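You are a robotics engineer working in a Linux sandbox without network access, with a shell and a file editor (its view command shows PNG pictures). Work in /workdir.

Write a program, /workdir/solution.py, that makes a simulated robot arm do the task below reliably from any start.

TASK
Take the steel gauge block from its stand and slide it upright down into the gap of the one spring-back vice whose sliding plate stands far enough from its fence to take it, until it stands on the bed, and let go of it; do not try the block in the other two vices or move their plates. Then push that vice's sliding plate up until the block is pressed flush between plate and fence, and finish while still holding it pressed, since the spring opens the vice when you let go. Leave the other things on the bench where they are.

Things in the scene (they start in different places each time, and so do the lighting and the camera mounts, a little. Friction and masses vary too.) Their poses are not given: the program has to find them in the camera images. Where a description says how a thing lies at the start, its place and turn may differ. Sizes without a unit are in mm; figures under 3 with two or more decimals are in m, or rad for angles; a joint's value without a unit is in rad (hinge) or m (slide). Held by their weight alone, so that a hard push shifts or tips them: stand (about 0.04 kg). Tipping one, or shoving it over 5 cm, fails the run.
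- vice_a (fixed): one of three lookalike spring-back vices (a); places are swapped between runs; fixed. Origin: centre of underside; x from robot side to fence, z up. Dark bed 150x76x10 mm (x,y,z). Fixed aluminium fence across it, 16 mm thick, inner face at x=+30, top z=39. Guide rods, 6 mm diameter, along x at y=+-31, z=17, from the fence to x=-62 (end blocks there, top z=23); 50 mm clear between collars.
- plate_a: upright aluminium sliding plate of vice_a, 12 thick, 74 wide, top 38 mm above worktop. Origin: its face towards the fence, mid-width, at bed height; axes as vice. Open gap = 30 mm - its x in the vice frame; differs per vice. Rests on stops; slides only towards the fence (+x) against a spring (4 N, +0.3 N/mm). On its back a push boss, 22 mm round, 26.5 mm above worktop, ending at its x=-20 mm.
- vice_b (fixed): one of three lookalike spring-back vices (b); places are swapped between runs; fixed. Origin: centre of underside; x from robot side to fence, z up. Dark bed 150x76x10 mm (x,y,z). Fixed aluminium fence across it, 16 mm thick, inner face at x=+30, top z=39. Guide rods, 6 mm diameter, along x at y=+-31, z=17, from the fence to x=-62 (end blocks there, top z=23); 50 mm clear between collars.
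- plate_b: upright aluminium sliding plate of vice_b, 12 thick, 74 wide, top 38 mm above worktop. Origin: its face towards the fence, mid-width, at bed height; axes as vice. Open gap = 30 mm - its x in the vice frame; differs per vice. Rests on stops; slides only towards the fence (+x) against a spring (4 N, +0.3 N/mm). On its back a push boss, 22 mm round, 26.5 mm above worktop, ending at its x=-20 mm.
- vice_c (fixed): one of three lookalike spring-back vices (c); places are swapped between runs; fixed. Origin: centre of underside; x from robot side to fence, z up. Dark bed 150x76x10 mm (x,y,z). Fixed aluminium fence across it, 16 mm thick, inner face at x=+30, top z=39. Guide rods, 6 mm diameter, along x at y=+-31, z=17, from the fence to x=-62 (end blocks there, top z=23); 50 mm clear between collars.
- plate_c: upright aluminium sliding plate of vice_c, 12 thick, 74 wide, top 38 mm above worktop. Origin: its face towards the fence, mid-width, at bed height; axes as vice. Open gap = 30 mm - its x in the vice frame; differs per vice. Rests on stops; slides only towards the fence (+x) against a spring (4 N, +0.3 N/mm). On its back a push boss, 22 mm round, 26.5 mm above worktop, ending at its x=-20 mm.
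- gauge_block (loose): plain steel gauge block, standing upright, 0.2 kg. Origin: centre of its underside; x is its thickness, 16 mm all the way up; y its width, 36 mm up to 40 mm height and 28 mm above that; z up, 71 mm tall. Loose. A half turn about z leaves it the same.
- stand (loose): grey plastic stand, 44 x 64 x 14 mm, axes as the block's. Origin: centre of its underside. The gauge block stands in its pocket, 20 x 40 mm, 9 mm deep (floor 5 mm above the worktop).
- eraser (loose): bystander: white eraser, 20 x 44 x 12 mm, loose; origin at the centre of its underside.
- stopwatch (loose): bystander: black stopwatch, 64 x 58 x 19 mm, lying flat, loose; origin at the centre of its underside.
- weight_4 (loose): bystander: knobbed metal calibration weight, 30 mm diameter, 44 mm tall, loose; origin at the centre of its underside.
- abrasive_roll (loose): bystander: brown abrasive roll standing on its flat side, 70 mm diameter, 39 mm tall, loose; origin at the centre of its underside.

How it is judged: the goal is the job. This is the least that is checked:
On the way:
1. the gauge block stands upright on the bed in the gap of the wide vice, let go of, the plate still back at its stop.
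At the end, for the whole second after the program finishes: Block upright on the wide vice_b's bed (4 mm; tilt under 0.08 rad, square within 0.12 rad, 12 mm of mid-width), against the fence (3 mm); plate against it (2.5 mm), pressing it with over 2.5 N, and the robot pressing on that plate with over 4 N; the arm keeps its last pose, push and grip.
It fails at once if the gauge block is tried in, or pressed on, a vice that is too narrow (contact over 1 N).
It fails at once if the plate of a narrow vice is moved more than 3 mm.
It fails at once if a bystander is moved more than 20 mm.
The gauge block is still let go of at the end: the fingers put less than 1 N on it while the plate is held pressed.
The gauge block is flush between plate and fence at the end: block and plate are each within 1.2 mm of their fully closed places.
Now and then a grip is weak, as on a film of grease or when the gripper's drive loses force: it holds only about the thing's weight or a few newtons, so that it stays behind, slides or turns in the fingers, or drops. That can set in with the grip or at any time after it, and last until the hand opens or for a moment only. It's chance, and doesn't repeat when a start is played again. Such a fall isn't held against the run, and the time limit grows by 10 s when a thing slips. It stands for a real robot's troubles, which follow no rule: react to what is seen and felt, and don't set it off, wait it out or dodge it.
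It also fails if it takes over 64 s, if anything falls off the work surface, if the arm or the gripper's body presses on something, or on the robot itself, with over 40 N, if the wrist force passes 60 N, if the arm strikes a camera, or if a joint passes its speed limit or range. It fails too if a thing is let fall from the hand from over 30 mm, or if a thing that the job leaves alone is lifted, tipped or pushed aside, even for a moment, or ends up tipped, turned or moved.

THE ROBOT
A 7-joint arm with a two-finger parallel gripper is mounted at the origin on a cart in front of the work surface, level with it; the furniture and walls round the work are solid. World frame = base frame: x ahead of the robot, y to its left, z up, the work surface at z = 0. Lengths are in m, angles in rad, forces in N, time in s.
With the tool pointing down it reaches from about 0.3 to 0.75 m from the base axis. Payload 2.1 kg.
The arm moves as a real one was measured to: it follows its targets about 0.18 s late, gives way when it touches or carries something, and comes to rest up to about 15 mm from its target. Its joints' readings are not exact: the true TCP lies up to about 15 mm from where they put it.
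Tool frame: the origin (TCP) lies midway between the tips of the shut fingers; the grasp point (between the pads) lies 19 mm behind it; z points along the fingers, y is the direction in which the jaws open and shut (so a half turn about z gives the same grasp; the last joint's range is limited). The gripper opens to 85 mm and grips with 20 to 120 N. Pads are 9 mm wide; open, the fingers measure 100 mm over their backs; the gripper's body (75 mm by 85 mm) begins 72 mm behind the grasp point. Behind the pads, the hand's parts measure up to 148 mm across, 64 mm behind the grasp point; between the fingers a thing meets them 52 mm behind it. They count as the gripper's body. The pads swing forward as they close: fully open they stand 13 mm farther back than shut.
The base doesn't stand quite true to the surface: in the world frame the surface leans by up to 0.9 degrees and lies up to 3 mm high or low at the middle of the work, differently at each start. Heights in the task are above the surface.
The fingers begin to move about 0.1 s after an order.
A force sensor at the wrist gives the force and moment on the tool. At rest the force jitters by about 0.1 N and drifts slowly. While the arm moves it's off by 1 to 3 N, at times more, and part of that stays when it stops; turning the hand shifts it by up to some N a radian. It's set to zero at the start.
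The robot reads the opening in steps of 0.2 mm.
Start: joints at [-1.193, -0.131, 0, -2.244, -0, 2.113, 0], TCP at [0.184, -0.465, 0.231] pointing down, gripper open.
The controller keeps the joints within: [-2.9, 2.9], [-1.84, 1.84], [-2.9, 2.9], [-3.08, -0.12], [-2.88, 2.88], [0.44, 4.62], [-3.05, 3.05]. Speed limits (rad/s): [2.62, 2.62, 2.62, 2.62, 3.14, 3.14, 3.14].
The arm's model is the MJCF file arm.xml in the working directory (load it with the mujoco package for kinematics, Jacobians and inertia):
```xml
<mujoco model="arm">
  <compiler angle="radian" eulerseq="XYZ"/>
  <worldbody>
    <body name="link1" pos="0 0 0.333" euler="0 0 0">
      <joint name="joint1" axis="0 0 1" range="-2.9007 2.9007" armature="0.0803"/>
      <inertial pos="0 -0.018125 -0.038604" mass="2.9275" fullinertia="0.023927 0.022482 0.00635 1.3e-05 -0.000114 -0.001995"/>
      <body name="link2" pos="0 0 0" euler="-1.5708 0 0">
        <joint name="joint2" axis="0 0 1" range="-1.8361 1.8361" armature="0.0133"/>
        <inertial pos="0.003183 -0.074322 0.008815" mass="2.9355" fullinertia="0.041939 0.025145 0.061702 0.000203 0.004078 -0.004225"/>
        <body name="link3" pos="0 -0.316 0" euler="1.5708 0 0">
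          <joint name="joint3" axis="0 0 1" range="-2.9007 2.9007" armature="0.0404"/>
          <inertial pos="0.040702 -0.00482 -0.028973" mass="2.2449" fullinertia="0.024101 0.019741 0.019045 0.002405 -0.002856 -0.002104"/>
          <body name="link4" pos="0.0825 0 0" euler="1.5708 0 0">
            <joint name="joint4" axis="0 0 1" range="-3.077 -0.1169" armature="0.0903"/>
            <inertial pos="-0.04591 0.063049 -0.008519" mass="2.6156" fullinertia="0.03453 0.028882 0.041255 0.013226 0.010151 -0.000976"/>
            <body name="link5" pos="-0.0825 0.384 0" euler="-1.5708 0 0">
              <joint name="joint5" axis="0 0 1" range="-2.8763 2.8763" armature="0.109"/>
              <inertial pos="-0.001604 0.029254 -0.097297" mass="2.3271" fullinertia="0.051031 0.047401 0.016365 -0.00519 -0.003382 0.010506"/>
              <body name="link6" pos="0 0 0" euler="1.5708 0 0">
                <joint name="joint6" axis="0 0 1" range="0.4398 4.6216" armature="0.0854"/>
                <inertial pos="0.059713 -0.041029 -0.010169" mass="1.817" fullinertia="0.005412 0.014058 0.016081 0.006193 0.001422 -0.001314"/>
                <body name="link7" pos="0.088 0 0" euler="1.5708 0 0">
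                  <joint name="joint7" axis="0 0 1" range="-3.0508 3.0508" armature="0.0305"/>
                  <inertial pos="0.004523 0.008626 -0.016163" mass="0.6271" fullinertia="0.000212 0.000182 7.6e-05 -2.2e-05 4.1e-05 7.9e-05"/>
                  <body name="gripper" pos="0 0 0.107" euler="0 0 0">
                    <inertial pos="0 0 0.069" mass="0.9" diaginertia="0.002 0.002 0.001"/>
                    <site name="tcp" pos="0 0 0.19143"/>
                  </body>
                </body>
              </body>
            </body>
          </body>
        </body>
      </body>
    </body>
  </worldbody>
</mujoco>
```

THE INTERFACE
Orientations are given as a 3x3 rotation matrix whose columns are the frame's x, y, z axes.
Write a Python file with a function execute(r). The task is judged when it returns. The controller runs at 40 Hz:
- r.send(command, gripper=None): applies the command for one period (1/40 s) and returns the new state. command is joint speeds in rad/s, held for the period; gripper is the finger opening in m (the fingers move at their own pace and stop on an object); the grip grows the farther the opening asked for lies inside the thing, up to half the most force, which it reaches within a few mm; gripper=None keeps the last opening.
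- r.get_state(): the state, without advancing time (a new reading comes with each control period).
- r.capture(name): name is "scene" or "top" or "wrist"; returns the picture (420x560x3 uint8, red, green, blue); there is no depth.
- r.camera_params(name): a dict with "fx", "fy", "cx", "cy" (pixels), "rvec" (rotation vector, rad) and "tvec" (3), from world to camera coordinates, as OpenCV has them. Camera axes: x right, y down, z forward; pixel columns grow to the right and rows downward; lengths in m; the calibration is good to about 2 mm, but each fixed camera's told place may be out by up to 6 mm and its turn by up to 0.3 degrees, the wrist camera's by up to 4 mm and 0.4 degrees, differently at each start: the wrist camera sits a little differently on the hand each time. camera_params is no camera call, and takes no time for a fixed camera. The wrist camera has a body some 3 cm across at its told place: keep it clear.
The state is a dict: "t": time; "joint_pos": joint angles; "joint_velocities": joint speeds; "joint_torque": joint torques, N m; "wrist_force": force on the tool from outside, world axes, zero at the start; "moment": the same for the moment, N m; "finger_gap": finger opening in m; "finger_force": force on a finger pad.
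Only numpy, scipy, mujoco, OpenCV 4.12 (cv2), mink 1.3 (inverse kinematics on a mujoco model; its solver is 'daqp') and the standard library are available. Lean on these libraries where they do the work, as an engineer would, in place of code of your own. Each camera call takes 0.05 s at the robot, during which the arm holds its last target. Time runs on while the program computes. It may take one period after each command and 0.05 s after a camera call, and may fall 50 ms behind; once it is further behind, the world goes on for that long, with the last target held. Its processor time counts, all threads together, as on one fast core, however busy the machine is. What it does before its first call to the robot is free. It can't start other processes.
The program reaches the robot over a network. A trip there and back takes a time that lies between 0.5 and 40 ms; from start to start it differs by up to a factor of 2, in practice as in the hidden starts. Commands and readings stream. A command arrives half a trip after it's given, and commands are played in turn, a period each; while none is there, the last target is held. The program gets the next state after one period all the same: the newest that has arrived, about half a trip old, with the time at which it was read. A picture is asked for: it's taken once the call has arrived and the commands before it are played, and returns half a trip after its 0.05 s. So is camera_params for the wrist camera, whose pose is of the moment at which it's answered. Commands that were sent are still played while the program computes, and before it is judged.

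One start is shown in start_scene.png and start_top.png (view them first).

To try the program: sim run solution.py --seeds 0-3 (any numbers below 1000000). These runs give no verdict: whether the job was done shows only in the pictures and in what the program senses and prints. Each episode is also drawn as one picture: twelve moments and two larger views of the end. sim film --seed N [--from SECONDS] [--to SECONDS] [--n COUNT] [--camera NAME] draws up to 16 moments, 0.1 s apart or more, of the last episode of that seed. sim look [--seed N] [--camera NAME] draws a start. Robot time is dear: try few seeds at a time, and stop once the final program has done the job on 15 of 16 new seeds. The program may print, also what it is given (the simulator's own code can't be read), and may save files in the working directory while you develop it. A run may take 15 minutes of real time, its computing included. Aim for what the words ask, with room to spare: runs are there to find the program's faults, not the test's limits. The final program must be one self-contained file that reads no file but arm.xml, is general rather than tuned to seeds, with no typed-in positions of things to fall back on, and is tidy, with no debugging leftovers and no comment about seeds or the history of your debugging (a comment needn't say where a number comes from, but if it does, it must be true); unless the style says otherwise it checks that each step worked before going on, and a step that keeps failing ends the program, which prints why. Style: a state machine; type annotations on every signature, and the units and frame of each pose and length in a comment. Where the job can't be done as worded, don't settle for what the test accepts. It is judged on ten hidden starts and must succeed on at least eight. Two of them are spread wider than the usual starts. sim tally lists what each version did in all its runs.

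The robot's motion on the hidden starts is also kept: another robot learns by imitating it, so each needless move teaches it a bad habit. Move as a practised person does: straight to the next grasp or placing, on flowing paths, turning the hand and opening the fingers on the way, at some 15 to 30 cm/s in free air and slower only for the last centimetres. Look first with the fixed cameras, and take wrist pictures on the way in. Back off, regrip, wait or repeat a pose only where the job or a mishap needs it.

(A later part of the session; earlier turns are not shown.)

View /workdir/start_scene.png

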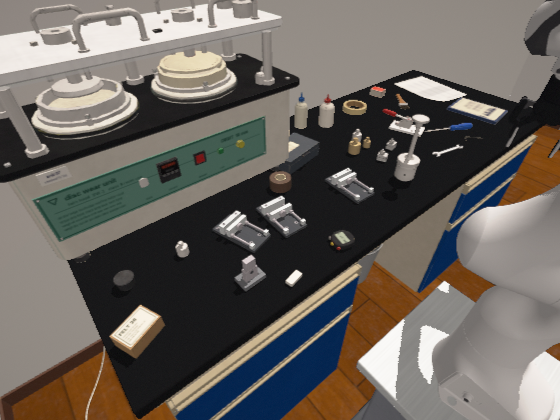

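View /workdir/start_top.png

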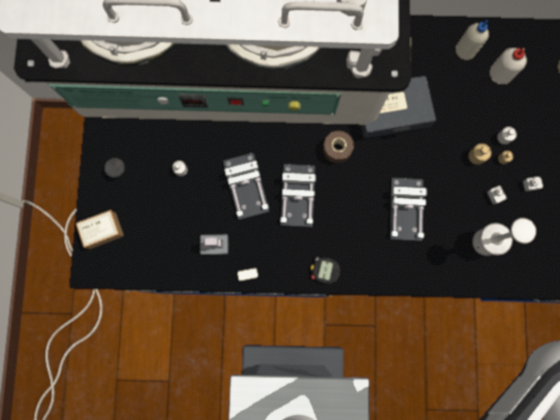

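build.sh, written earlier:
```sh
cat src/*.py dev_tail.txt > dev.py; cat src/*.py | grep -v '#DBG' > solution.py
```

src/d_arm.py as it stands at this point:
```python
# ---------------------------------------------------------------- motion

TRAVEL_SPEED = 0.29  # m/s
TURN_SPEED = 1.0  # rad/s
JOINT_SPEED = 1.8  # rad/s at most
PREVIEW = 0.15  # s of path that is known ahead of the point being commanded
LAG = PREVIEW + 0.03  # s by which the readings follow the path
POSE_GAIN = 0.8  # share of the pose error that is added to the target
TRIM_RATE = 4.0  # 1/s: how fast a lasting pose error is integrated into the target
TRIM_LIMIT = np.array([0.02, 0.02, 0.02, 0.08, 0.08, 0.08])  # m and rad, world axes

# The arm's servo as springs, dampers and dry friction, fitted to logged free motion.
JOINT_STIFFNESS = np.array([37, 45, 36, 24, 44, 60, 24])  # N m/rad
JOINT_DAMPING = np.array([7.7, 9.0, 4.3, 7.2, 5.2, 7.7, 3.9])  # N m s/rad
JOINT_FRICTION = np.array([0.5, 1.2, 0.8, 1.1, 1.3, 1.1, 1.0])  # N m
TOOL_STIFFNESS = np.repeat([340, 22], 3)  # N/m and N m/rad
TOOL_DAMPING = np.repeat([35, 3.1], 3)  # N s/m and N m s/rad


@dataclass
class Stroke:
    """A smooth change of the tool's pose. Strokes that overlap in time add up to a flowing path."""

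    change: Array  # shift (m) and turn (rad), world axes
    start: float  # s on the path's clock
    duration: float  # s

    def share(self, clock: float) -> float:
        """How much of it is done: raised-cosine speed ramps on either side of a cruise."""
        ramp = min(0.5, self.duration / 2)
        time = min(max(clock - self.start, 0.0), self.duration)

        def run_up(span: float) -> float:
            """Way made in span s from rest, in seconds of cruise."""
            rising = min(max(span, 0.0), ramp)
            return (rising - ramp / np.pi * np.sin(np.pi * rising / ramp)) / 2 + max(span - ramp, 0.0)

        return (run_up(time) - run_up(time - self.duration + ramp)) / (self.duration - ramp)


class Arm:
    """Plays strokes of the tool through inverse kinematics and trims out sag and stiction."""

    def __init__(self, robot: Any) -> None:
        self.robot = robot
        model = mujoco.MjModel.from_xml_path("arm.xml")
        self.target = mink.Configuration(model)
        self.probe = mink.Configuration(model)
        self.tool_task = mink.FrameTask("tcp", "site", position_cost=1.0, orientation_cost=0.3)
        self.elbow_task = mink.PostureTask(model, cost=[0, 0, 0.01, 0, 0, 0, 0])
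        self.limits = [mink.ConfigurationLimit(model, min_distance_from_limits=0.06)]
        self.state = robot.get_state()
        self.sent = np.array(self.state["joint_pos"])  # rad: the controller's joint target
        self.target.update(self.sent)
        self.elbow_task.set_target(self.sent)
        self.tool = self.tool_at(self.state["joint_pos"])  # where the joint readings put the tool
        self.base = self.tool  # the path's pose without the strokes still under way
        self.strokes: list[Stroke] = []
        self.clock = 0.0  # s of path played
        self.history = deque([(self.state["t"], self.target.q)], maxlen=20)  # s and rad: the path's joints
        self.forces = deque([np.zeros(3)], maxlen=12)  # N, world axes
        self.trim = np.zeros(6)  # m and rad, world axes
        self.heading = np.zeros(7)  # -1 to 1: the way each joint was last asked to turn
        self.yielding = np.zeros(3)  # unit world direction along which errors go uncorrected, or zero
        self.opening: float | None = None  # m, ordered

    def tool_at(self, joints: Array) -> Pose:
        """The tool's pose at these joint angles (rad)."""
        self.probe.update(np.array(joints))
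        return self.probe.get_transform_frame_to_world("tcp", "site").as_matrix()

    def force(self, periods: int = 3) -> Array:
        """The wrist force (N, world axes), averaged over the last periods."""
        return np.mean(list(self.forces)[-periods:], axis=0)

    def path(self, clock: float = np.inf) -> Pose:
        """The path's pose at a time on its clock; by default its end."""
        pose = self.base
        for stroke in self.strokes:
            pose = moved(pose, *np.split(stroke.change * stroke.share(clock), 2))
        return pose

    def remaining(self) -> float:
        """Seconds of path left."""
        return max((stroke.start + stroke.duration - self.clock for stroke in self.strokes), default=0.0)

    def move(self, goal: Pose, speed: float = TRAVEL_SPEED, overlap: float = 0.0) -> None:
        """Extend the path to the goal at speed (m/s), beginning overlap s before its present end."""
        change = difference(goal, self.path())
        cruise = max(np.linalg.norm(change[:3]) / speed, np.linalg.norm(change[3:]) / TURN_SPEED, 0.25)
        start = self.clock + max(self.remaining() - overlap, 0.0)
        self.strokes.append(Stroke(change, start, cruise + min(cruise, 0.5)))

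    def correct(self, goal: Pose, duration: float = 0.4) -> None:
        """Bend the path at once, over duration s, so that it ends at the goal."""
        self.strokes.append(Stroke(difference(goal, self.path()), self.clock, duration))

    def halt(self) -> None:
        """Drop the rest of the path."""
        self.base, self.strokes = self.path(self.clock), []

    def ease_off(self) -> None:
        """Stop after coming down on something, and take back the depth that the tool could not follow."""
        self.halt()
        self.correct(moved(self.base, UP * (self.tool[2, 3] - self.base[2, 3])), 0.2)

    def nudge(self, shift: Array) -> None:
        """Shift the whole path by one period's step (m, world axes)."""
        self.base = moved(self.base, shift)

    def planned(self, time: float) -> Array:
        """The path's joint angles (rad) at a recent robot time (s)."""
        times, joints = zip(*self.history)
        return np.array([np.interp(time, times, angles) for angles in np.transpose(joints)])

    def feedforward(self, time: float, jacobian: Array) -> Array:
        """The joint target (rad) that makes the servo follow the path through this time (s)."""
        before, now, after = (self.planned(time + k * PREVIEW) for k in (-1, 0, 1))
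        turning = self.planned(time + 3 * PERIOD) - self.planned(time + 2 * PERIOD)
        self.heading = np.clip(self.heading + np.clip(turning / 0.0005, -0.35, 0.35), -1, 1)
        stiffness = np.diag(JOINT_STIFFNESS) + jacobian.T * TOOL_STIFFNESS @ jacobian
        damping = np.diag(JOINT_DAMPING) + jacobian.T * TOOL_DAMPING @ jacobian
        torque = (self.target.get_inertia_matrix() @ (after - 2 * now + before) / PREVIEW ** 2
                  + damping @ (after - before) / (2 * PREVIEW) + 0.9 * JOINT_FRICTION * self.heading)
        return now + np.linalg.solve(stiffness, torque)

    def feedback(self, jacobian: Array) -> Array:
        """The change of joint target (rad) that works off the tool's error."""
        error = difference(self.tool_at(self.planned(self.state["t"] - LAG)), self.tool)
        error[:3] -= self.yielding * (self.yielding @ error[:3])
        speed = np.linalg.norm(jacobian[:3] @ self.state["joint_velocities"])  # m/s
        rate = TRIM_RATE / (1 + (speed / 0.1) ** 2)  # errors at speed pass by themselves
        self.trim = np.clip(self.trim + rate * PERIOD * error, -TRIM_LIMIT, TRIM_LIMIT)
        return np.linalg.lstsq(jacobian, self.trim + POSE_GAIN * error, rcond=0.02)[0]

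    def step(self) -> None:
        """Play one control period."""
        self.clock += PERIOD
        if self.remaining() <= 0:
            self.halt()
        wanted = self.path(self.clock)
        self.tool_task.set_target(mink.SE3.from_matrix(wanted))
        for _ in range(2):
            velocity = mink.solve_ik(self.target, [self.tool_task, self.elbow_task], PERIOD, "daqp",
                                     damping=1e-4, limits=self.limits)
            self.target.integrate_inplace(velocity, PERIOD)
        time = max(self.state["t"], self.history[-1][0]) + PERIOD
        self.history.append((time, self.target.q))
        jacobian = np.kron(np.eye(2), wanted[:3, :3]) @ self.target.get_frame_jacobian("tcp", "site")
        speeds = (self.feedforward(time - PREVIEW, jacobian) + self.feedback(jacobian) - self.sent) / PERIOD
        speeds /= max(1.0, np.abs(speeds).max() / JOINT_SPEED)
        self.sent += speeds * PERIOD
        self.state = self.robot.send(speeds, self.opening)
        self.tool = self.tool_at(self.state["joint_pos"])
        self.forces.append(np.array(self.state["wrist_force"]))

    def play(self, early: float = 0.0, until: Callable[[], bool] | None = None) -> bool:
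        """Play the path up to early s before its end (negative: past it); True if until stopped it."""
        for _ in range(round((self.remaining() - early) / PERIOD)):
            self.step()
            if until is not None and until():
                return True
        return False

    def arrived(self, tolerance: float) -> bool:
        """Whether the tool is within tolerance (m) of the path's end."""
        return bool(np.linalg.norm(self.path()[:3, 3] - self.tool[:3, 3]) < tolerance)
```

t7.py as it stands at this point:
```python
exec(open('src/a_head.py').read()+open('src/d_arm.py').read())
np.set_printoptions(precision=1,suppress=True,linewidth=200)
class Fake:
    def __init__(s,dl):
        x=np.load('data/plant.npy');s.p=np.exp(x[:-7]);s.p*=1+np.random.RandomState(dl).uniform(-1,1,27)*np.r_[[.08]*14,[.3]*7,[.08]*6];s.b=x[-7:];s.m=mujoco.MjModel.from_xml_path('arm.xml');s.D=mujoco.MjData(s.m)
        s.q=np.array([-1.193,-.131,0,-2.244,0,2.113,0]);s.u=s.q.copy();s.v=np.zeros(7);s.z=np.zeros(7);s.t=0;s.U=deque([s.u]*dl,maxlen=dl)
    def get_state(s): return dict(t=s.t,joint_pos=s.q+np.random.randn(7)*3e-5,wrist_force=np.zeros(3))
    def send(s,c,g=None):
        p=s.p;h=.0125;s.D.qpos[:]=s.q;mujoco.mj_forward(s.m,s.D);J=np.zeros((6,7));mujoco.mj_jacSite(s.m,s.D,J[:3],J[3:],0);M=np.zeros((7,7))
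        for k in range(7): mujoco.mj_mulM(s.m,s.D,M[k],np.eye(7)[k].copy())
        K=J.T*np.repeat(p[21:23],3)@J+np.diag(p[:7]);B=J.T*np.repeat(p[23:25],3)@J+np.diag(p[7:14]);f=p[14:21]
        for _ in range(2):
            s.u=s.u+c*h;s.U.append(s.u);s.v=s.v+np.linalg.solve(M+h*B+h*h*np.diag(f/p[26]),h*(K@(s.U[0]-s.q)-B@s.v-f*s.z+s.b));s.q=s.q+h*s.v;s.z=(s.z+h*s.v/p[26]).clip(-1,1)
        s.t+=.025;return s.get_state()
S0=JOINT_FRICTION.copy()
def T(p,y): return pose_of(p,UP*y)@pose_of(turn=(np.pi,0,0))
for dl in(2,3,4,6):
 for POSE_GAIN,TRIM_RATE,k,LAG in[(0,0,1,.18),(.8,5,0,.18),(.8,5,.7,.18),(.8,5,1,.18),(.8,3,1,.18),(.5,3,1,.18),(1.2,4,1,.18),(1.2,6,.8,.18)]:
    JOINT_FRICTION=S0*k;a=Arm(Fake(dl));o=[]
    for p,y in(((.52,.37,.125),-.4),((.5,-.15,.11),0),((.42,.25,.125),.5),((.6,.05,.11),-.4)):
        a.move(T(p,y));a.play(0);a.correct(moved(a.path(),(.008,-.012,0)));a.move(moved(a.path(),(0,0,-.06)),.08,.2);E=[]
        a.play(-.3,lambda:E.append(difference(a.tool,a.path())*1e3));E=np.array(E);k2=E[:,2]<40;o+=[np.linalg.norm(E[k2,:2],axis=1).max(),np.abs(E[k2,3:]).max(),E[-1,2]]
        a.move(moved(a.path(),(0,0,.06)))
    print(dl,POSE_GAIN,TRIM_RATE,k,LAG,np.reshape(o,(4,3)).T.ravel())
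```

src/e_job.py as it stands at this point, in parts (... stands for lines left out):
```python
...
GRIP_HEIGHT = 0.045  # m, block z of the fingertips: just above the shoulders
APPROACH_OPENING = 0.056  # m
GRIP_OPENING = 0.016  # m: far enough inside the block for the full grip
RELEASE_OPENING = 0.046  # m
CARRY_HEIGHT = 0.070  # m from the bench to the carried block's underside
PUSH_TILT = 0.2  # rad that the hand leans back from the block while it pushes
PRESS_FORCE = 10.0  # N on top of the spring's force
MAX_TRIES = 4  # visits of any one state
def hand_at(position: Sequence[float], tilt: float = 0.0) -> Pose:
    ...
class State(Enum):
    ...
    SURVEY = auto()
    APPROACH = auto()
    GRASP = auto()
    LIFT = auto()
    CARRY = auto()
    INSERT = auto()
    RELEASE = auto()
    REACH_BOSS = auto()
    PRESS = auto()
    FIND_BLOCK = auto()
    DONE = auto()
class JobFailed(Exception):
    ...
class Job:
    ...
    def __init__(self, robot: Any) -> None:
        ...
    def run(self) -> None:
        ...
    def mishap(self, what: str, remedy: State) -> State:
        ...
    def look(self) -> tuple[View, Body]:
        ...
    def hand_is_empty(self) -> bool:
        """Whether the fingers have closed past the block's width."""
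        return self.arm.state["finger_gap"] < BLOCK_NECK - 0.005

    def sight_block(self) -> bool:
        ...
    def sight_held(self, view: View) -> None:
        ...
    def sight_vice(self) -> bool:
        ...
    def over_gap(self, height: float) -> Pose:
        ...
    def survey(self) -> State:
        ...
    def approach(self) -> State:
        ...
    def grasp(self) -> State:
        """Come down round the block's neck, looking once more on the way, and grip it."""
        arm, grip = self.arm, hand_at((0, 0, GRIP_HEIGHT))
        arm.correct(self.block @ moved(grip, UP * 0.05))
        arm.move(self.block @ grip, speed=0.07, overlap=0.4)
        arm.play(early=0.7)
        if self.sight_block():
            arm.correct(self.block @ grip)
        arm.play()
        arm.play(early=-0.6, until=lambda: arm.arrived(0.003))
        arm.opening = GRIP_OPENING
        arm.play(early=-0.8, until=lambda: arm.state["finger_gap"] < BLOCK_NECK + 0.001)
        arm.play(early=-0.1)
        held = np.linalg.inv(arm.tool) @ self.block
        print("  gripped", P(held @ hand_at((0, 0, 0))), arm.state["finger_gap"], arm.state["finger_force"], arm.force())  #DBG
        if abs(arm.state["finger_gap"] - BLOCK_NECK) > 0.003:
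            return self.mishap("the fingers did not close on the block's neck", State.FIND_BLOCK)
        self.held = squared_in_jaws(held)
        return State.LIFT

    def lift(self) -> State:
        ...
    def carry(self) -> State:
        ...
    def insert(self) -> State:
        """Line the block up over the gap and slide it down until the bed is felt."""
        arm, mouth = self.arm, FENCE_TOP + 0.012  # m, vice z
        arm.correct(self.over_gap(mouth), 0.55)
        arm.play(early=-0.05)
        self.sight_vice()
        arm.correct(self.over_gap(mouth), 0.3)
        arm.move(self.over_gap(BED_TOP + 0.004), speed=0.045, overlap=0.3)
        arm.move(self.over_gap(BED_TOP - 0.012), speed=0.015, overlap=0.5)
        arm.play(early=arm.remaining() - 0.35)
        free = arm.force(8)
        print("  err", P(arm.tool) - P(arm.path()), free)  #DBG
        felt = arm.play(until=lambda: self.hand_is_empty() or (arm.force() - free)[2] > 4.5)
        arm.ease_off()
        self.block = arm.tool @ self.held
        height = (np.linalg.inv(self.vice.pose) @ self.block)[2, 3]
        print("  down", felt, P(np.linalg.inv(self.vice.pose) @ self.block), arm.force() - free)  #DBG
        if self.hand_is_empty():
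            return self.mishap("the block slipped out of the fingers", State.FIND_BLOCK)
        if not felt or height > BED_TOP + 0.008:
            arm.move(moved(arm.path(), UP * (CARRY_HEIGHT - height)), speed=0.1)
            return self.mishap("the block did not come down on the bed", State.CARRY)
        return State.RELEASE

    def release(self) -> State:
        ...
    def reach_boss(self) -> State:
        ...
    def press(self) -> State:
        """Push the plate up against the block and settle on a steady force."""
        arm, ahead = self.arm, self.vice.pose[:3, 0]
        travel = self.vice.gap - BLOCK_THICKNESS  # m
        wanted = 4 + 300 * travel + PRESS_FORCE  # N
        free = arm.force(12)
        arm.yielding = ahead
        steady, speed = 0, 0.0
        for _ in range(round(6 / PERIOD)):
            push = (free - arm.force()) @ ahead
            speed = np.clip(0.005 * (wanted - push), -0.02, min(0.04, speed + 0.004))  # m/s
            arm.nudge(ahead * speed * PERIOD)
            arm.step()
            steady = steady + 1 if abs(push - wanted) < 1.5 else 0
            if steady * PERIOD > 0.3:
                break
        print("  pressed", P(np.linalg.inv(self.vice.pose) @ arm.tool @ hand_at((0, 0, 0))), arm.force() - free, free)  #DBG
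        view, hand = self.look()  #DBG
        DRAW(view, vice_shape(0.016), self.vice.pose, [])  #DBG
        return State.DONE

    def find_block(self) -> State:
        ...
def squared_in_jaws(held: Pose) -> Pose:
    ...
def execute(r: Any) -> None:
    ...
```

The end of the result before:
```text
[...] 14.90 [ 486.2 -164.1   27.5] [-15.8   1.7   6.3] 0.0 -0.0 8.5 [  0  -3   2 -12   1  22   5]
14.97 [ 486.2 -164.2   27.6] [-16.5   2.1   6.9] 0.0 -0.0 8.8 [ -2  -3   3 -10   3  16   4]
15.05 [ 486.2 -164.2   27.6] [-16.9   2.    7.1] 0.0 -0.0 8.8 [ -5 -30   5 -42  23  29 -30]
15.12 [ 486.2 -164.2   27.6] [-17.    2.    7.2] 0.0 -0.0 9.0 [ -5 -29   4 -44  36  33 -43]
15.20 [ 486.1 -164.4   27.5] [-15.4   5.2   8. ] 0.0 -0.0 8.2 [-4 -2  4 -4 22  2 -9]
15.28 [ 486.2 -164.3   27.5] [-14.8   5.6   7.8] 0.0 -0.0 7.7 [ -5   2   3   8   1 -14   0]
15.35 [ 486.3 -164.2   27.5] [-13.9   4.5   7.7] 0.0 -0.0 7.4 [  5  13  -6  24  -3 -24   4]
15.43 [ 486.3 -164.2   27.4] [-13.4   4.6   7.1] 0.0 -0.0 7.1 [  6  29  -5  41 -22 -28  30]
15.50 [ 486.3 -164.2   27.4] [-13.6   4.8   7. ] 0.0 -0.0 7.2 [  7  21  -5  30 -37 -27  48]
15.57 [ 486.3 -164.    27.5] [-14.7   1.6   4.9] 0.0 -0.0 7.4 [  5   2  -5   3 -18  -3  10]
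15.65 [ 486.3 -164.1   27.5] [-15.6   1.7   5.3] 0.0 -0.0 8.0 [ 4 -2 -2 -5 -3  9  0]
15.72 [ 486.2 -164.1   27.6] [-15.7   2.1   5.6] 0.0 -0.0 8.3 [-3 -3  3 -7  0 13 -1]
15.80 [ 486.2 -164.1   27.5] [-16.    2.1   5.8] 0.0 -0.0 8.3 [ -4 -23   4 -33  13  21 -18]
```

```bash
cd /workdir; cat > ident2.py <<'E'
import pickle,numpy as np,mujoco,sys
from scipy.optimize import least_squares
np.set_printoptions(precision=3,suppress=True,linewidth=200)
m=mujoco.MjModel.from_xml_path('arm.xml');D=mujoco.MjData(m);h=.00625
def prep(T,Q,q):
    Js=[];Ms=[];G=[];v=np.gradient(q,T,axis=0);C=[]
    for x,w in zip(q,v):
        D.qpos[:]=x;D.qvel[:]=0;mujoco.mj_forward(m,D);g=D.qfrc_bias.copy();D.qvel[:]=w;mujoco.mj_forward(m,D);C.append(D.qfrc_bias-g);J=np.zeros((6,7));mujoco.mj_jacSite(m,D,J[:3],J[3:],0);M=np.zeros((7,7))
        for k in range(7): mujoco.mj_mulM(m,D,M[k],np.eye(7)[k].copy())
        Js.append(J);Ms.append(M);G.append(g)
    tt=np.arange(T[0],T[-1],h);T2=np.c_[T-.0249,T].ravel();Q2=np.stack([np.r_[Q[:1],Q[:-1]],Q],1).reshape(-1,7)
    return T,T2,Q2,q,np.array(Js),np.array(Ms),np.array(C),tt,np.searchsorted(T,tt).clip(0,len(T)-1)
log,_=pickle.load(open('data/survey.pkl','rb'))
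R=[prep(np.array([l[3]['t'] for l in log]),np.array([l[0] for l in log]),np.array([l[3]['joint_pos'] for l in log]))]
for tag in sys.argv[1:]:
    log,pics=pickle.load(open(f'data/run_{tag}.pkl','rb'));n=[l[1] for l in log].index(0.0)+28;log=log[:n]
    R.append(prep(np.array([l[2]['t'] for l in log]),pics[0][2]['joint_pos']+np.cumsum([l[0] for l in log],0)/40,np.array([l[2]['joint_pos'] for l in log])))
def sim(x,r):
    T,T2,Q,q,Js,Ms,C,tt,ix=r
    p=np.exp(x[:-7]);b=x[-7:];Kq,Dq,f=p[:7],p[7:14],p[14:21];kx,kr,dx,dr,dl,pre=p[21:27]
    K=np.einsum('nij,i,nik->njk',Js,[kx]*3+[kr]*3,Js)+np.diag(Kq);B=np.einsum('nij,i,nik->njk',Js,[dx]*3+[dr]*3,Js)+np.diag(Dq)
    A=h*np.linalg.inv(Ms+h*B/2+h*h*np.diag(f/pre)/2)
    U=np.stack([np.interp(tt-dl,T2,Q[:,j]) for j in range(7)],1);y=q[0].copy();v=np.zeros(7);z=np.zeros(7);o=[];c=b-C
    for u,i in zip(U,ix):
        o.append(y);v=v+A[i]@(K[i]@(u-y)-B[i]@v-f*z+c[i]);y=y+h*v;z=np.minimum(1,np.maximum(-1,z+h/pre*v))
    o=np.array(o);e=np.stack([np.interp(T,tt,o[:,j]) for j in range(7)],1)-q
    return np.c_[e,2*np.einsum('nij,nj->ni',Js[:,:3],e)]*1e3
x0=np.load('data/plant.npy');print([sim(x0,r).std(0) for r in R])
s=least_squares(lambda x:np.concatenate([sim(x,r).ravel()/8 for r in R]+[(x-x0)*.7]),x0,max_nfev=25)
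p=np.exp(s.x[:-7]);print(p[:7],p[7:14],p[14:21],p[21:],p[-1]*1e3,s.x[-7:],*[sim(s.x,r).std(0) for r in R],sep='\n');np.save('data/plant2.npy',s.x)
E
OMP_NUM_THREADS=1 python ident2.py 16068972
```

```text
[array([1.606, 3.031, 1.428, 3.089, 0.877, 2.987, 2.051, 2.04 , 1.939, 2.642]), array([5.199, 5.676, 4.706, 6.099, 4.762, 5.108, 4.536, 3.576, 4.06 , 4.012])]
[ 38.385  54.053  31.556  22.415 165.873  64.806  29.165]
[ 6.713 10.131  1.242  6.324 20.299  7.416  4.42 ]
[0.563 1.3   0.591 1.225 4.684 1.196 1.146]
[332.865  23.064  28.263   3.038   0.046   0.   ]
0.16142877467363118
[-0.063  0.915 -0.013 -0.435 -0.692 -0.05   0.34 ]
[2.077 1.329 1.95  1.577 0.281 1.835 0.91  1.566 1.273 1.681]
[2.328 3.692 1.616 1.935 1.172 2.81  1.254 2.1   3.672 3.353]
```

```bash
cd /workdir; sed -i 's/(x-x0)\*.7/(x-x0)*4/' ident2.py; OMP_NUM_THREADS=1 python ident2.py 16068972; cat src/d_arm.py | sed -n '45,175p'
```

```text
[array([1.606, 3.031, 1.428, 3.089, 0.877, 2.987, 2.051, 2.04 , 1.939, 2.642]), array([5.199, 5.676, 4.706, 6.099, 4.762, 5.108, 4.536, 3.576, 4.06 , 4.012])]
[39.681 53.075 31.308 21.41  75.838 63.913 24.908]
[6.491 9.59  3.181 5.958 8.842 6.981 3.603]
[0.601 1.27  0.526 1.192 2.095 1.16  0.999]
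[332.244  20.934  27.104   2.627   0.052   0.   ]
0.3171315952099032
[-0.055  0.88  -0.018 -0.41  -0.236 -0.035  0.295]
[2.234 1.274 1.958 1.546 0.296 1.955 0.832 1.571 1.194 1.615]
[2.606 3.622 1.529 1.982 1.42  2.877 1.116 2.186 3.838 3.325]
        self.robot = robot
        model = mujoco.MjModel.from_xml_path("arm.xml")
        self.target = mink.Configuration(model)
        self.probe = mink.Configuration(model)
        self.tool_task = mink.FrameTask("tcp", "site", position_cost=1.0, orientation_cost=0.3)
        self.elbow_task = mink.PostureTask(model, cost=[0, 0, 0.01, 0, 0, 0, 0])
        self.limits = [mink.ConfigurationLimit(model, min_distance_from_limits=0.06)]
        self.state = robot.get_state()
        self.sent = np.array(self.state["joint_pos"])  # rad: the controller's joint target
        self.target.update(self.sent)
        self.elbow_task.set_target(self.sent)
        self.tool = self.tool_at(self.state["joint_pos"])  # where the joint readings put the tool
        self.base = self.tool  # the path's pose without the strokes still under way
        self.strokes: list[Stroke] = []
        self.clock = 0.0  # s of path played
        self.history = deque([(self.state["t"], self.target.q)], maxlen=20)  # s and rad: the path's joints
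        self.forces = deque([np.zeros(3)], maxlen=12)  # N, world axes
        self.trim = np.zeros(6)  # m and rad, world axes
        self.heading = np.zeros(7)  # -1 to 1: the way each joint was last asked to turn
        self.yielding = np.zeros(3)  # unit world direction along which errors go uncorrected, or zero
        self.opening: float | None = None  # m, ordered

    def tool_at(self, joints: Array) -> Pose:
        """The tool's pose at these joint angles (rad)."""
        self.probe.update(np.array(joints))
        return self.probe.get_transform_frame_to_world("tcp", "site").as_matrix()

    def force(self, periods: int = 3) -> Array:
        """The wrist force (N, world axes), averaged over the last periods."""
        return np.mean(list(self.forces)[-periods:], axis=0)

    def path(self, clock: float = np.inf) -> Pose:
        """The path's pose at a time on its clock; by default its end."""
        pose = self.base
        for stroke in self.strokes:
            pose = moved(pose, *np.split(stroke.change * stroke.share(clock), 2))
        return pose

    def remaining(self) -> float:
        """Seconds of path left."""
        return max((stroke.start + stroke.duration - self.clock for stroke in self.strokes), default=0.0)

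    def move(self, goal: Pose, speed: float = TRAVEL_SPEED, overlap: float = 0.0) -> None:
        """Extend the path to the goal at speed (m/s), beginning overlap s before its present end."""
        change = difference(goal, self.path())
        cruise = max(np.linalg.norm(change[:3]) / speed, np.linalg.norm(change[3:]) / TURN_SPEED, 0.25)
        start = self.clock + max(self.remaining() - overlap, 0.0)
        self.strokes.append(Stroke(change, start, cruise + min(cruise, 0.5)))

    def correct(self, goal: Pose, duration: float = 0.4) -> None:
        """Bend the path at once, over duration s, so that it ends at the goal."""
        self.strokes.append(Stroke(difference(goal, self.path()), self.clock, duration))

    def halt(self) -> None:
        """Drop the rest of the path."""
        self.base, self.strokes = self.path(self.clock), []

    def ease_off(self) -> None:
        """Stop after coming down on something, and take back the depth that the tool could not follow."""
        self.halt()
        self.correct(moved(self.base, UP * (self.tool[2, 3] - self.base[2, 3])), 0.2)

    def nudge(self, shift: Array) -> None:
        """Shift the whole path by one period's step (m, world axes)."""
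        self.base = moved(self.base, shift)

    def planned(self, time: float) -> Array:
        """The path's joint angles (rad) at a recent robot time (s)."""
        times, joints = zip(*self.history)
        return np.array([np.interp(time, times, angles) for angles in np.transpose(joints)])

    def feedforward(self, time: float, jacobian: Array) -> Array:
        """The joint target (rad) that makes the servo follow the path through this time (s)."""
        before, now, after = (self.planned(time + k * PREVIEW) for k in (-1, 0, 1))
        turning = self.planned(time + 3 * PERIOD) - self.planned(time + 2 * PERIOD)
        self.heading = np.clip(self.heading + np.clip(turning / 0.0005, -0.35, 0.35), -1, 1)
        stiffness = np.diag(JOINT_STIFFNESS) + jacobian.T * TOOL_STIFFNESS @ jacobian
        damping = np.diag(JOINT_DAMPING) + jacobian.T * TOOL_DAMPING @ jacobian
        torque = (self.target.get_inertia_matrix() @ (after - 2 * now + before) / PREVIEW ** 2
                  + damping @ (after - before) / (2 * PREVIEW) + 0.9 * JOINT_FRICTION * self.heading)
        return now + np.linalg.solve(stiffness, torque)

    def feedback(self, jacobian: Array) -> Array:
        """The change of joint target (rad) that works off the tool's error."""
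        error = difference(self.tool_at(self.planned(self.state["t"] - LAG)), self.tool)
        error[:3] -= self.yielding * (self.yielding @ error[:3])
        speed = np.linalg.norm(jacobian[:3] @ self.state["joint_velocities"])  # m/s
        rate = TRIM_RATE / (1 + (speed / 0.1) ** 2)  # errors at speed pass by themselves
        self.trim = np.clip(self.trim + rate * PERIOD * error, -TRIM_LIMIT, TRIM_LIMIT)
        return np.linalg.lstsq(jacobian, self.trim + POSE_GAIN * error, rcond=0.02)[0]

    def step(self) -> None:
        """Play one control period."""
        self.clock += PERIOD
        if self.remaining() <= 0:
            self.halt()
        wanted = self.path(self.clock)
        self.tool_task.set_target(mink.SE3.from_matrix(wanted))
        for _ in range(2):
            velocity = mink.solve_ik(self.target, [self.tool_task, self.elbow_task], PERIOD, "daqp",
                                     damping=1e-4, limits=self.limits)
            self.target.integrate_inplace(velocity, PERIOD)
        time = max(self.state["t"], self.history[-1][0]) + PERIOD
        self.history.append((time, self.target.q))
        jacobian = np.kron(np.eye(2), wanted[:3, :3]) @ self.target.get_frame_jacobian("tcp", "site")
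        speeds = (self.feedforward(time - PREVIEW, jacobian) + self.feedback(jacobian) - self.sent) / PERIOD
        speeds /= max(1.0, np.abs(speeds).max() / JOINT_SPEED)
        self.sent += speeds * PERIOD
        self.state = self.robot.send(speeds, self.opening)
        self.tool = self.tool_at(self.state["joint_pos"])
        self.forces.append(np.array(self.state["wrist_force"]))

    def play(self, early: float = 0.0, until: Callable[[], bool] | None = None) -> bool:
        """Play the path up to early s before its end (negative: past it); True if until stopped it."""
        for _ in range(round((self.remaining() - early) / PERIOD)):
            self.step()
            if until is not None and until():
                return True
        return False

    def arrived(self, tolerance: float) -> bool:
        """Whether the tool is within tolerance (m) of the path's end."""
        return bool(np.linalg.norm(self.path()[:3, 3] - self.tool[:3, 3]) < tolerance)
```

```bash
cd /workdir; python - <<'E'
p='src/d_arm.py';s=open(p).read()
a=s.index("PREVIEW = ");b=s.index("POSE_GAIN =")
s=s[:a]+'''PREVIEW = 3  # periods of path that are known ahead of the point being commanded
LAG = PREVIEW + 1  # periods by which the readings follow the path
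'''+s[b:]
s=s.replace("[37, 45, 36, 24, 44, 60, 24]","[40, 53, 31, 21, 76, 64, 25]").replace("[7.7, 9.0, 4.3, 7.2, 5.2, 7.7, 3.9]","[6.5, 9.6, 3.2, 6.0, 8.8, 7.0, 3.6]").replace("[0.5, 1.2, 0.8, 1.1, 1.3, 1.1, 1.0]","[0.6, 1.3, 0.5, 1.2, 2.1, 1.2, 1.0]").replace("[340, 22]","[330, 21]").replace("[35, 3.1]","[27, 2.6]")
s=s.replace('''deque([(self.state["t"], self.target.q)], maxlen=20)  # s and rad: the path's joints''','''deque([self.target.q] * 8, maxlen=8)  # rad: the path's joint angles, newest first''')
s=s.replace("        self.heading = np.zeros(7)","        self.correction = np.zeros(7)  # rad of joint target that work off the tool's error\n        self.correcting = True  # False keeps the correction as it is\n        self.heading = np.zeros(7)")
a=s.index("    def planned");b=s.index("    def play")
s=s[:a]+'''    def feedforward(self, jacobian: Array) -> Array:
        """The joint target (rad) that makes the servo follow the path."""
        after, now, before = (self.history[k * PREVIEW] for k in range(3))
        turning = self.history[1] - self.history[2]
        self.heading = np.clip(self.heading + np.clip(turning / 0.0003, -0.35, 0.35), -1, 1)
        stiffness = np.diag(JOINT_STIFFNESS) + jacobian.T * TOOL_STIFFNESS @ jacobian
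        damping = np.diag(JOINT_DAMPING) + jacobian.T * TOOL_DAMPING @ jacobian
        span = PREVIEW * PERIOD  # s
        torque = (self.target.get_inertia_matrix() @ (after - 2 * now + before) / span ** 2
                  + damping @ (after - before) / (2 * span) + 0.9 * JOINT_FRICTION * self.heading)
        return now + np.linalg.solve(stiffness, torque)

    def update_correction(self, jacobian: Array) -> None:
        """Proportional and integral feedback on the tool's pose."""
        error = difference(self.tool_at(self.history[LAG + 1]), self.tool)
        error[:3] -= self.yielding * (self.yielding @ error[:3])
        speed = np.linalg.norm(jacobian[:3] @ self.state["joint_velocities"])  # m/s
        rate = TRIM_RATE / (1 + (speed / 0.1) ** 2)  # errors at speed pass by themselves
        self.trim = np.clip(self.trim + rate * PERIOD * error, -TRIM_LIMIT, TRIM_LIMIT)
        self.correction = np.linalg.lstsq(jacobian, self.trim + POSE_GAIN * error, rcond=0.02)[0]

    def step(self, pace: float = 1.0) -> None:
        """Play one control period, at a share of the path's own pace."""
        self.clock += pace * PERIOD
        if self.remaining() <= 0:
            self.halt()
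        wanted = self.path(self.clock)
        self.tool_task.set_target(mink.SE3.from_matrix(wanted))
        for _ in range(2):
            velocity = mink.solve_ik(self.target, [self.tool_task, self.elbow_task], PERIOD, "daqp",
                                     damping=1e-4, limits=self.limits)
            self.target.integrate_inplace(velocity, PERIOD)
        self.history.appendleft(self.target.q)
        jacobian = np.kron(np.eye(2), wanted[:3, :3]) @ self.target.get_frame_jacobian("tcp", "site")
        if self.correcting:
            self.update_correction(jacobian)
        speeds = (self.feedforward(jacobian) + self.correction - self.sent) / PERIOD
        speeds /= max(1.0, np.abs(speeds).max() / JOINT_SPEED)
        self.sent += speeds * PERIOD
        self.state = self.robot.send(speeds, self.opening)
        self.tool = self.tool_at(self.state["joint_pos"])
        self.forces.append(np.array(self.state["wrist_force"]))

    def brake(self) -> None:
        """Slow to a stop along the path and drop the rest of it."""
        for pace in np.linspace(1, 0, 14):
            self.step(pace)
        self.halt()

'''+s[b:]
open(p,'w').write(s)
s=open('t7.py').read().replace('plant.npy','plant2.npy').replace("wrist_force=","joint_velocities=s.v,wrist_force=")
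a=s.index("in[(0,0,1");b=s.index("]:",a)
s=s[:a]+"in[(0,0,1,4),(.8,4,1,3),(.8,4,1,4),(.8,4,1,5),(.5,4,1,4),(.5,4,1,5),(.3,3,1,5)"+s[b:]
open('t7.py','w').write(s.replace("in(2,3,4,6)","in(4,5,6,8)"))
p='src/e_job.py';s=open(p).read()
s=s.replace("< BLOCK_NECK - 0.005","< BLOCK_NECK - 0.007").replace('abs(arm.state["finger_gap"] - BLOCK_NECK) > 0.003','abs(arm.state["finger_gap"] - BLOCK_NECK) > 0.005')
s=s.replace('''        if self.sight_block():
            arm.correct(self.block @ grip)''','''        if self.sight_block():
            arm.fine_correct(self.block @ grip, np.zeros(3))''')
s=s.replace('''        arm.correct(self.over_gap(mouth), 0.3)
        arm.move(self.over_gap(BED_TOP + 0.004), speed=0.045, overlap=0.3)
        arm.move(self.over_gap(BED_TOP - 0.012), speed=0.015, overlap=0.5)
''','''        arm.fine_correct(self.over_gap(BED_TOP - 0.012), self.held[:3, 3])
''').replace('''0.55)
        arm.play(early=-0.05)
''','''0.6)
        arm.move(self.over_gap(BED_TOP + 0.004), speed=0.045, overlap=0.15)
        arm.move(self.over_gap(BED_TOP - 0.012), speed=0.015, overlap=0.5)
        arm.play(early=arm.remaining() - 0.55)
''')
a=s.index("        steady, speed = 0");b=s.index('        print("  pressed')
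s=s[:a]+'''        steady, speed = 0, 0.0
        for _ in range(round(6 / PERIOD)):
            push = (free - arm.force()) @ ahead
            arm.correcting &= push < wanted - PRESS_FORCE + 4
            steady = steady + 1 if push > (wanted - 2 if steady else wanted) else 0
            if steady * PERIOD > 0.35:
                break
            speed = 0.0 if steady else min(np.clip(0.004 * (wanted - push), 0.01, 0.035), speed + 0.004)  # m/s
            arm.nudge(ahead * speed * PERIOD)
            arm.step()
'''+s[b:]
open(p,'w').write(s)
p='src/d_arm.py';s=open(p).read()
s=s.replace('''    def halt(''','''    def fine_correct(self, goal: Pose, point: Array) -> None:
        """Like correct, but without turning the hand: only a point (m, tool frame) is brought to its goal."""
        self.correct(moved(self.path(), apply(goal, point) - apply(self.path(), point)), 0.3)

    def halt(''')
open(p,'w').write(s)
E
python t7.py
```

```text
4 0 0 1 4 [ 1.2  1.7  1.3  1.5  8.   9.4 10.   7.7 -3.1 -3.4 -3.5 -3.2]
4 0.8 4 1 3 [ 2.5  1.2  2.3  1.8  5.7  4.1 18.4 16.  -0.8 -1.3 -0.8 -1.2]
4 0.8 4 1 4 [ 1.9  1.3  1.8  1.1  4.2  3.2 15.3 13.9 -0.1 -0.5 -0.4 -0.8]
4 0.8 4 1 5 [ 1.8  1.1  1.5  1.5  3.5  3.4 11.1 11.2  0.4  0.2  0.1 -0. ]
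4 0.5 4 1 4 [ 2.4  1.3  1.6  1.5  5.2  5.5 16.6 17.8 -0.3 -0.5 -0.4 -0. ]
4 0.5 4 1 5 [ 2.2  1.   1.3  1.5  4.3  4.1 12.5 15.4  0.6  0.4  0.5  0.4]
4 0.3 3 1 5 [ 2.9  1.2  1.2  1.5  5.7  5.7 12.  13.   0.5  0.1  0.2  0.5]
5 0 0 1 4 [ 0.8  0.7  0.7  0.6  6.2  6.3  4.4  4.3 -4.1 -4.3 -4.3 -4. ]
5 0.8 4 1 3 [ 4.7  0.8  3.9  4.  11.5  2.7 20.1 20.6 -1.7 -2.1 -1.5 -1.1]
5 0.8 4 1 4 [ 4.5  0.8  3.3  2.8  9.   1.9 18.  17.8 -0.8 -1.2 -0.6 -1.2]
5 0.8 4 1 5 [ 3.6  0.8  2.5  1.5  6.5  7.6 14.2 13.3 -0.1 -0.4 -0.1 -0.7]
5 0.5 4 1 4 [ 4.9  0.7  4.6  4.4  7.9  2.3 22.7 18.3 -1.  -0.8 -0.8 -0.2]
5 0.5 4 1 5 [ 4.   0.5  3.4  2.7  5.6  6.3 16.2 16.7 -0.   0.2 -0.1  0.3]
5 0.3 3 1 5 [ 3.7  0.6  3.5  3.   3.8  1.5 13.2 15.7 -0.4 -0.1 -0.7 -0. ]
6 0 0 1 4 [ 1.6  1.4  1.7  1.1  3.4  4.3  3.8  4.4 -3.  -3.1 -3.2 -2.8]
6 0.8 4 1 3 [ 4.9  1.8  4.7  6.3 11.5  7.3 16.7 11.5 -1.8 -2.2 -1.1 -0.7]
6 0.8 4 1 4 [ 4.1  2.1  3.8  5.   8.5  6.3 15.8 10.7 -0.9 -1.5 -0.9 -0.1]
6 0.8 4 1 5 [ 3.3  1.8  3.1  3.3  5.8  8.3 16.7  9.5 -0.2 -0.7  0.1 -0.2]
6 0.5 4 1 4 [ 4.4  1.6  3.4  4.9  8.7  2.6 19.  12.1 -2.4 -1.6 -2.2  0.3]
6 0.5 4 1 5 [ 3.8  1.4  2.6  3.1  5.9  7.7 18.5 11.5 -1.4 -0.6 -1.  -0. ]
6 0.3 3 1 5 [ 4.4  1.1  2.4  2.7  6.   5.7 18.1 16.  -2.1 -1.3 -1.7 -1. ]
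8 0 0 1 4 [ 1.5  1.5  1.5  1.6  4.6  5.5  6.   4.  -3.6 -3.9 -3.9 -3.6]
8 0.8 4 1 3 [ 7.3  3.5  5.6  8.5 13.3  4.6 23.4 21.  -1.6 -2.4 -2.1 -1.3]
8 0.8 4 1 4 [ 6.8  3.2  4.6  7.6 10.6  5.  22.  19.7 -1.3 -1.6 -1.6 -1.1]
8 0.8 4 1 5 [ 5.8  2.8  3.6  6.2  7.7  3.4 21.3 18.6 -1.4 -1.  -0.5 -2. ]
8 0.5 4 1 4 [ 6.3  2.9  5.1  7.7 10.8  3.9 25.4 20.8 -1.4 -2.3 -2.9  0.1]
8 0.5 4 1 5 [ 5.6  2.7  4.3  5.8  8.1  2.9 24.3 19.3 -1.7 -1.5 -2.2 -0.3]
8 0.3 3 1 5 [ 4.4  2.4  2.8  3.4  8.2  2.9 22.3 15.9 -2.5 -2.1 -2.4 -1.6]
```

```bash
cd /workdir; python - <<'E'
p='src/d_arm.py';s=open(p).read()
s=s.replace('''LAG = PREVIEW + 1  # periods by which the readings follow the path
''','''LAG = PREVIEW + 4  # periods by which the readings follow the path, give or take the network
''').replace("* 8, maxlen=8)","* (LAG + 1), maxlen=LAG + 1)").replace("the path's joint angles, newest first","the path, newest first")
s=s.replace('''        error = difference(self.tool_at(self.history[LAG + 1]), self.tool)
''','''        due, stride = self.history[LAG], self.history[LAG - 1] - self.history[LAG]  # rad
        ahead = (self.state["joint_pos"] - due) @ stride / (stride @ stride + 1e-12)  # periods
        error = difference(self.tool_at(due + np.clip(ahead, -2, 2) * stride), self.tool)
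''').replace("feedback on the tool's pose.","feedback on the tool's pose; being a little early or late is no error.")
open(p,'w').write(s)
s=open('t7.py').read()
a=s.index("in[(0,0,1");b=s.index("]:",a)
open('t7.py','w').write(s[:a]+"in[(.8,4,1,7),(.5,4,1,7),(.8,3,1,7),(.8,4,.7,7)"+s[b:])
E
python t7.py; sh build.sh; sim run dev.py --seeds 2-7 | grep -v '^ *\['
```

```text
4 0.8 4 1 7 [ 1.9  1.   1.6  0.7  3.4  3.8  9.4 13.  -0.4  0.5  0.1 -0.3]
4 0.5 4 1 7 [ 2.4  0.6  1.2  1.1  4.6  3.4  9.6 17.2 -0.5  1.2  0.6 -0. ]
4 0.8 3 1 7 [ 1.9  0.9  1.6  0.9  3.4  3.   8.2  9.4 -0.4 -0.  -0.3 -0.1]
4 0.8 4 0.7 7 [2.  2.1 0.9 1.9 2.7 3.  2.2 7.3 1.3 1.2 1.5 1.1]
5 0.8 4 1 7 [ 4.5  0.9  3.   2.6  2.7  2.2  5.9 16.9 -0.9 -0.8 -0.7 -0.5]
5 0.5 4 1 7 [ 4.7  0.7  4.6  4.1  1.8  1.9 13.7 18.1 -1.  -0.5 -0.6 -0.7]
5 0.8 3 1 7 [ 3.3  1.   2.4  2.   2.5  5.1  4.5 13.9 -0.8 -1.  -1.2 -0.7]
5 0.8 4 0.7 7 [ 2.5  2.1  1.9  1.7  4.7  2.3  4.8 10.5 -0.7  0.6  1.2  0.2]
6 0.8 4 1 7 [ 2.9  1.5  2.3  2.4  3.5  5.1 13.8 10.8 -1.4 -0.  -0.3 -0.9]
6 0.5 4 1 7 [ 3.9  1.2  2.2  3.2  4.4  3.2 16.  12.5 -1.8  0.3 -0.7 -0.7]
6 0.8 3 1 7 [ 2.7  1.2  2.1  1.9  3.2  6.3 11.8 11.3 -1.  -0.3 -0.6 -1. ]
6 0.8 4 0.7 7 [2.8 2.  1.2 1.9 2.9 2.8 2.  6.8 0.9 0.4 0.9 0.6]
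8 0.8 4 1 7 [ 4.3  2.3  2.2  4.2  2.2  3.6 12.5 16.9 -2.3 -0.4 -0.9 -2.6]
8 0.5 4 1 7 [ 4.1  2.2  2.1  3.6  4.   2.3 13.7 19.  -2.6 -0.2 -0.9 -1.6]
8 0.8 3 1 7 [ 3.2  2.2  1.8  2.6  2.2  4.7 11.2 14.9 -2.3 -0.7 -1.4 -2.3]
8 0.8 4 0.7 7 [ 2.5  3.   1.6  2.5  2.3  3.9  3.8 11.5 -0.8  0.5  0.2 -1.4]
seed 2: ran (15.47 s, 0.42 s of it while the program computed)
  peaks (forces smoothed over 0.04 s; joint_speed as a share of its limit): {'wrist_N': 20.89, 'joint_speed': 0.34}
  printed:
    tag 840c
    vice support [0.82, 0.8, 0.79, 0.28, 0.27, 0.24, 0.21]
    stand support [0.92, 0.51, 0.48, 0.41]
      block [553.  252.7   9.5   3.  -19.6 397.5] 0.78
      block [552.4 253.6   9.5   4.4 -18.3 403.9] 0.85
      gripped [-0.3  1.3 45.9  1.9 -2.8 -3.5] 0.025696 61.479260246269405 [-1.1  0.9  3.2]
      held [ 0.6 -0.1 46.3  8.8  4.2 -5.4] 0.99
      vice [ 482.9 -157.4   -0.    -0.7    5.7 -172.7] 0.96 -0.5 block in vice [ 16.9  12.8  68.6  10.4 -10.5   6.6]
      held [ 0.8 -0.  46.9  9.1  3.4 -5. ] 0.89
      vice [ 482.8 -157.1   -0.4   -1.8    7.6 -172.3] 0.96 -0.6 block in vice [17.   3.4 53.7  5.1 -3.6  2.2]
      err [-0.4  0.4 49.8  1.2  1.4 -2.9] [ 0.2  0.4 -2.2]
      down True [18.6 -0.5  9.2  1.3 -3.3 -1. ] [-1.3  0.3  4.9]
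      left [18.9 -0.1  9.3  3.6 -4.8 -7.2] 0.33962264150943394
      pressed [ -10.9    0.2   26.2    4.9 -171.3   -0. ] [-16.5   0.7  12.4] [ 0.1  0.7 -0.1]
seed 3: ran (7.42 s, 0.32 s of it while the program computed)
  peaks (forces smoothed over 0.04 s; joint_speed as a share of its limit): {'wrist_N': 5.01, 'joint_speed': 0.31}
  printed:
    tag 92f4
    vice support [0.96, 0.94, 0.75, 0.18, 0.18, 0.17, 0.1]
    stand support [0.88, 0.48, 0.44, 0.43]
      block [576.5 292.3   5.   -6.3 -34.3 -82.7] 0.91
      block [575.5 293.2   7.3  -4.2 -37.7 -90.5] 1.0
      gripped [-0.2 -0.3 45.6  1.6  1.8  8.6] 0.025696 61.43767858724459 [-0.9 -0.4  1.3]
    6.1 s: the block slipped out of the fingers
    Stopped: lost.
seed 4: ran (15.47 s, 0.39 s of it while the program computed)
  peaks (forces smoothed over 0.04 s; joint_speed as a share of its limit): {'wrist_N': 19.46, 'joint_speed': 0.37}
  printed:
    tag 74df
    vice support [0.95, 0.87, 0.78, 0.21, 0.19, 0.19, 0.12]
    stand support [0.83, 0.49, 0.44, 0.43]
      block [486.3 246.9   9.7  -8.4 -10.1 169.1] 0.96
      block [485.5 247.7   9.5  -8.9  -8.9 174.1] 0.91
      gripped [-0.3  0.4 45.2 -0.9 -2.1 -4. ] 0.025872 60.89060484126094 [ 1.3 -0.1  1. ]
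      held [ -0.9   0.2  46.7  -5.5 -32.   -4.7] 0.79
      vice [ 608.6 -183.5    6.   -14.1   18.6 -124.1] 0.97 -0.1 block in vice [ 3.4  8.6 60.5  8.1 13.4 -3.4]
      held [-0.2  0.2 50.1 -4.8 -4.8 -0.9] 0.92
      vice [ 608.3 -183.7    5.2  -19.3   29.6 -125.8] 0.96 -0.4 block in vice [ 14.    1.8  50.6  10.5 -35.3  -5.4]
      err [ 0.3  1.3 50.6  1.2 -1.7 -1.1] [ 1.3 -0.3 -2.1]
      down True [ 18.4  -0.1   9.1   6.3 -39.8  -2.2] [-0.7  0.5  5. ]
      left [ 19.9   0.2   9.3   6.2 -37.8  -6.6] 0.2857142857142857
      pressed [ -11.5    0.6   26.2    4.7 -167.6    1. ] [-15.8   2.4  11.1] [ 1.1  0.  -0.5]
seed 5: ran (14.46 s, 0.38 s of it while the program computed)
  peaks (forces smoothed over 0.04 s; joint_speed as a share of its limit): {'wrist_N': 20.08, 'joint_speed': 0.35}
  printed:
    tag 647e
    vice support [0.85, 0.84, 0.76, 0.24, 0.22, 0.2, 0.15]
    stand support [0.84, 0.48, 0.44, 0.43]
      block [474.4 278.1   7.4   9.3 -13.7 129.6] 0.97
      block [473.6 279.1   8.    9.9 -14.4 147.2] 0.9
      gripped [  0.1   0.3  45.5   0.1  -0.6 -18. ] 0.025872 61.03636673556927 [-0.3 -0.7 -0.5]
      held [-0.1  0.1 44.9  1.   2.1 -2. ] 0.95
      vice [ 568.1  104.7    2.3    2.4    8.9 -178.7] 0.94 -0.1 block in vice [  5.6   6.7  66.8  -0.3 -10.5   3.9]
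      held [-0.   0.2 44.7  1.   3.9  0.2] 0.95
      vice [ 567.9  104.7    2.4    5.6   10.5 -177.6] 0.94 -0.4 block in vice [16.1 -2.2 53.7 -3.9 -6.3 -8.4]
      err [-0.4 -0.6 49.7 -0.5  3.1  3.7] [-0.2 -0.7 -1.8]
      down True [18.2  0.1  9.8 -2.7 -4.9 -2.8] [-0.9 -0.3  4.6]
      left [17.9  0.1 10.   9.2 -4.1 24.6] 0.35294117647058826
      pressed [ -12.6   -0.4   26.2   -7.6 -176.2    1. ] [-16.3   2.7  10.7] [-1.1 -0.2 -0.2]
seed 6: ran (15.74 s, 0.38 s of it while the program computed)
  peaks (forces smoothed over 0.04 s; joint_speed as a share of its limit): {'wrist_N': 18.4, 'joint_speed': 0.41}
  printed:
    tag f474
    vice support [0.99, 0.98, 0.73, 0.24, 0.23, 0.22, 0.2]
    stand support [0.84, 0.54, 0.43, 0.42]
      block [404.6 362.5  12.9   2.1 -10.8 162.1] 0.79
      block [403.8 363.2  12.4   4.7 -11.3 167.9] 0.81
      gripped [ 0.3  0.3 44.9  2.2 -0.5 -4.2] 0.025872 61.207845396129414 [-1.7 -0.3 -0.7]
      held [ 0.4  0.2 45.2  5.9  3.6  8.5] 0.9
      vice [631.3 -11.4   4.2  -6.8  16.4 -63.8] 0.94 -0.6 block in vice [ 10.4   9.5  64.   13.5 -19.   -4.7]
      held [ 0.4  0.1 45.3  8.5  3.5  8.6] 0.91
      vice [631.  -11.5   4.1 -11.4  20.7 -64.9] 0.96 -0.6 block in vice [16.6  2.1 54.5 10.6 -9.3 -0.7]
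      err [-0.3  0.2 49.3  0.5 -1.2 -4.8] [-2.  -0.1 -1.6]
      down True [18.7  0.5 10.5  8.  -6.6  1.6] [-0.8  0.2  4.9]
      left [18.6  0.2 10.8 11.9 -5.7 25. ] 0.24528301886792453
      pressed [ -11.8   -2.3   25.8   -6.7 -158.5    1.8] [-16.4   0.2   8.6] [-0.9 -0.5  0.3]
seed 7: ran (15.65 s, 0.37 s of it while the program computed)
  peaks (forces smoothed over 0.04 s; joint_speed as a share of its limit): {'wrist_N': 20.74, 'joint_speed': 0.35}
  printed:
    tag bbbf
    vice support [0.9, 0.86, 0.77, 0.21, 0.16, 0.15, 0.14]
    stand support [0.81, 0.45, 0.4, 0.37]
      block [519.6 355.5  11.6   6.4 -31.  227.1] 0.95
      block [518.7 356.5  12.1   8.4 -32.  227.4] 0.97
      gripped [ 0.1  0.8 45.9  0.6  0.1  0.2] 0.025872 61.64272530182643 [-0.7  0.3 -0.8]
      held [ 0.4  0.  45.8  4.9  5.1 -6.9] 0.96
      vice [544.8 -54.6   2.1  -1.4   6.4 134.9] 0.96 -0.4 block in vice [ 14.8  10.   66.6   5.  -10.7   5.8]
      held [ 0.4 -0.  45.7  8.2  5.7 -5.2] 0.97
      vice [544.7 -54.5   2.    0.2   6.8 135.8] 0.94 -0.5 block in vice [16.7  3.6 54.3  4.7 -4.1  0.5]
      err [-0.7  0.5 50.1  1.2 -0.4 -3.4] [-0.8  0.6 -1.4]
      down True [18.5 -0.  10.3  1.4 -3.  -2.4] [-1.4  0.1  5.1]
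      left [18.1 -0.4 10.4  2.1 -3.  13.9] 0.3018867924528302
      pressed [ -11.4    0.3   26.3    7.4 -169.1    0.2] [-16.2  -3.2  11.8] [-1.4 -0.  -0.2]
seed 2 drawn, picture: /workdir/pics/film_11_2.png
seed 3 drawn, picture: /workdir/pics/film_11_3.png
seed 4 drawn, picture: /workdir/pics/film_11_4.png
seed 5 drawn, picture: /workdir/pics/film_11_5.png
seed 6 drawn, picture: /workdir/pics/film_11_6.png
seed 7 drawn, picture: /workdir/pics/film_11_7.png
6 run
```

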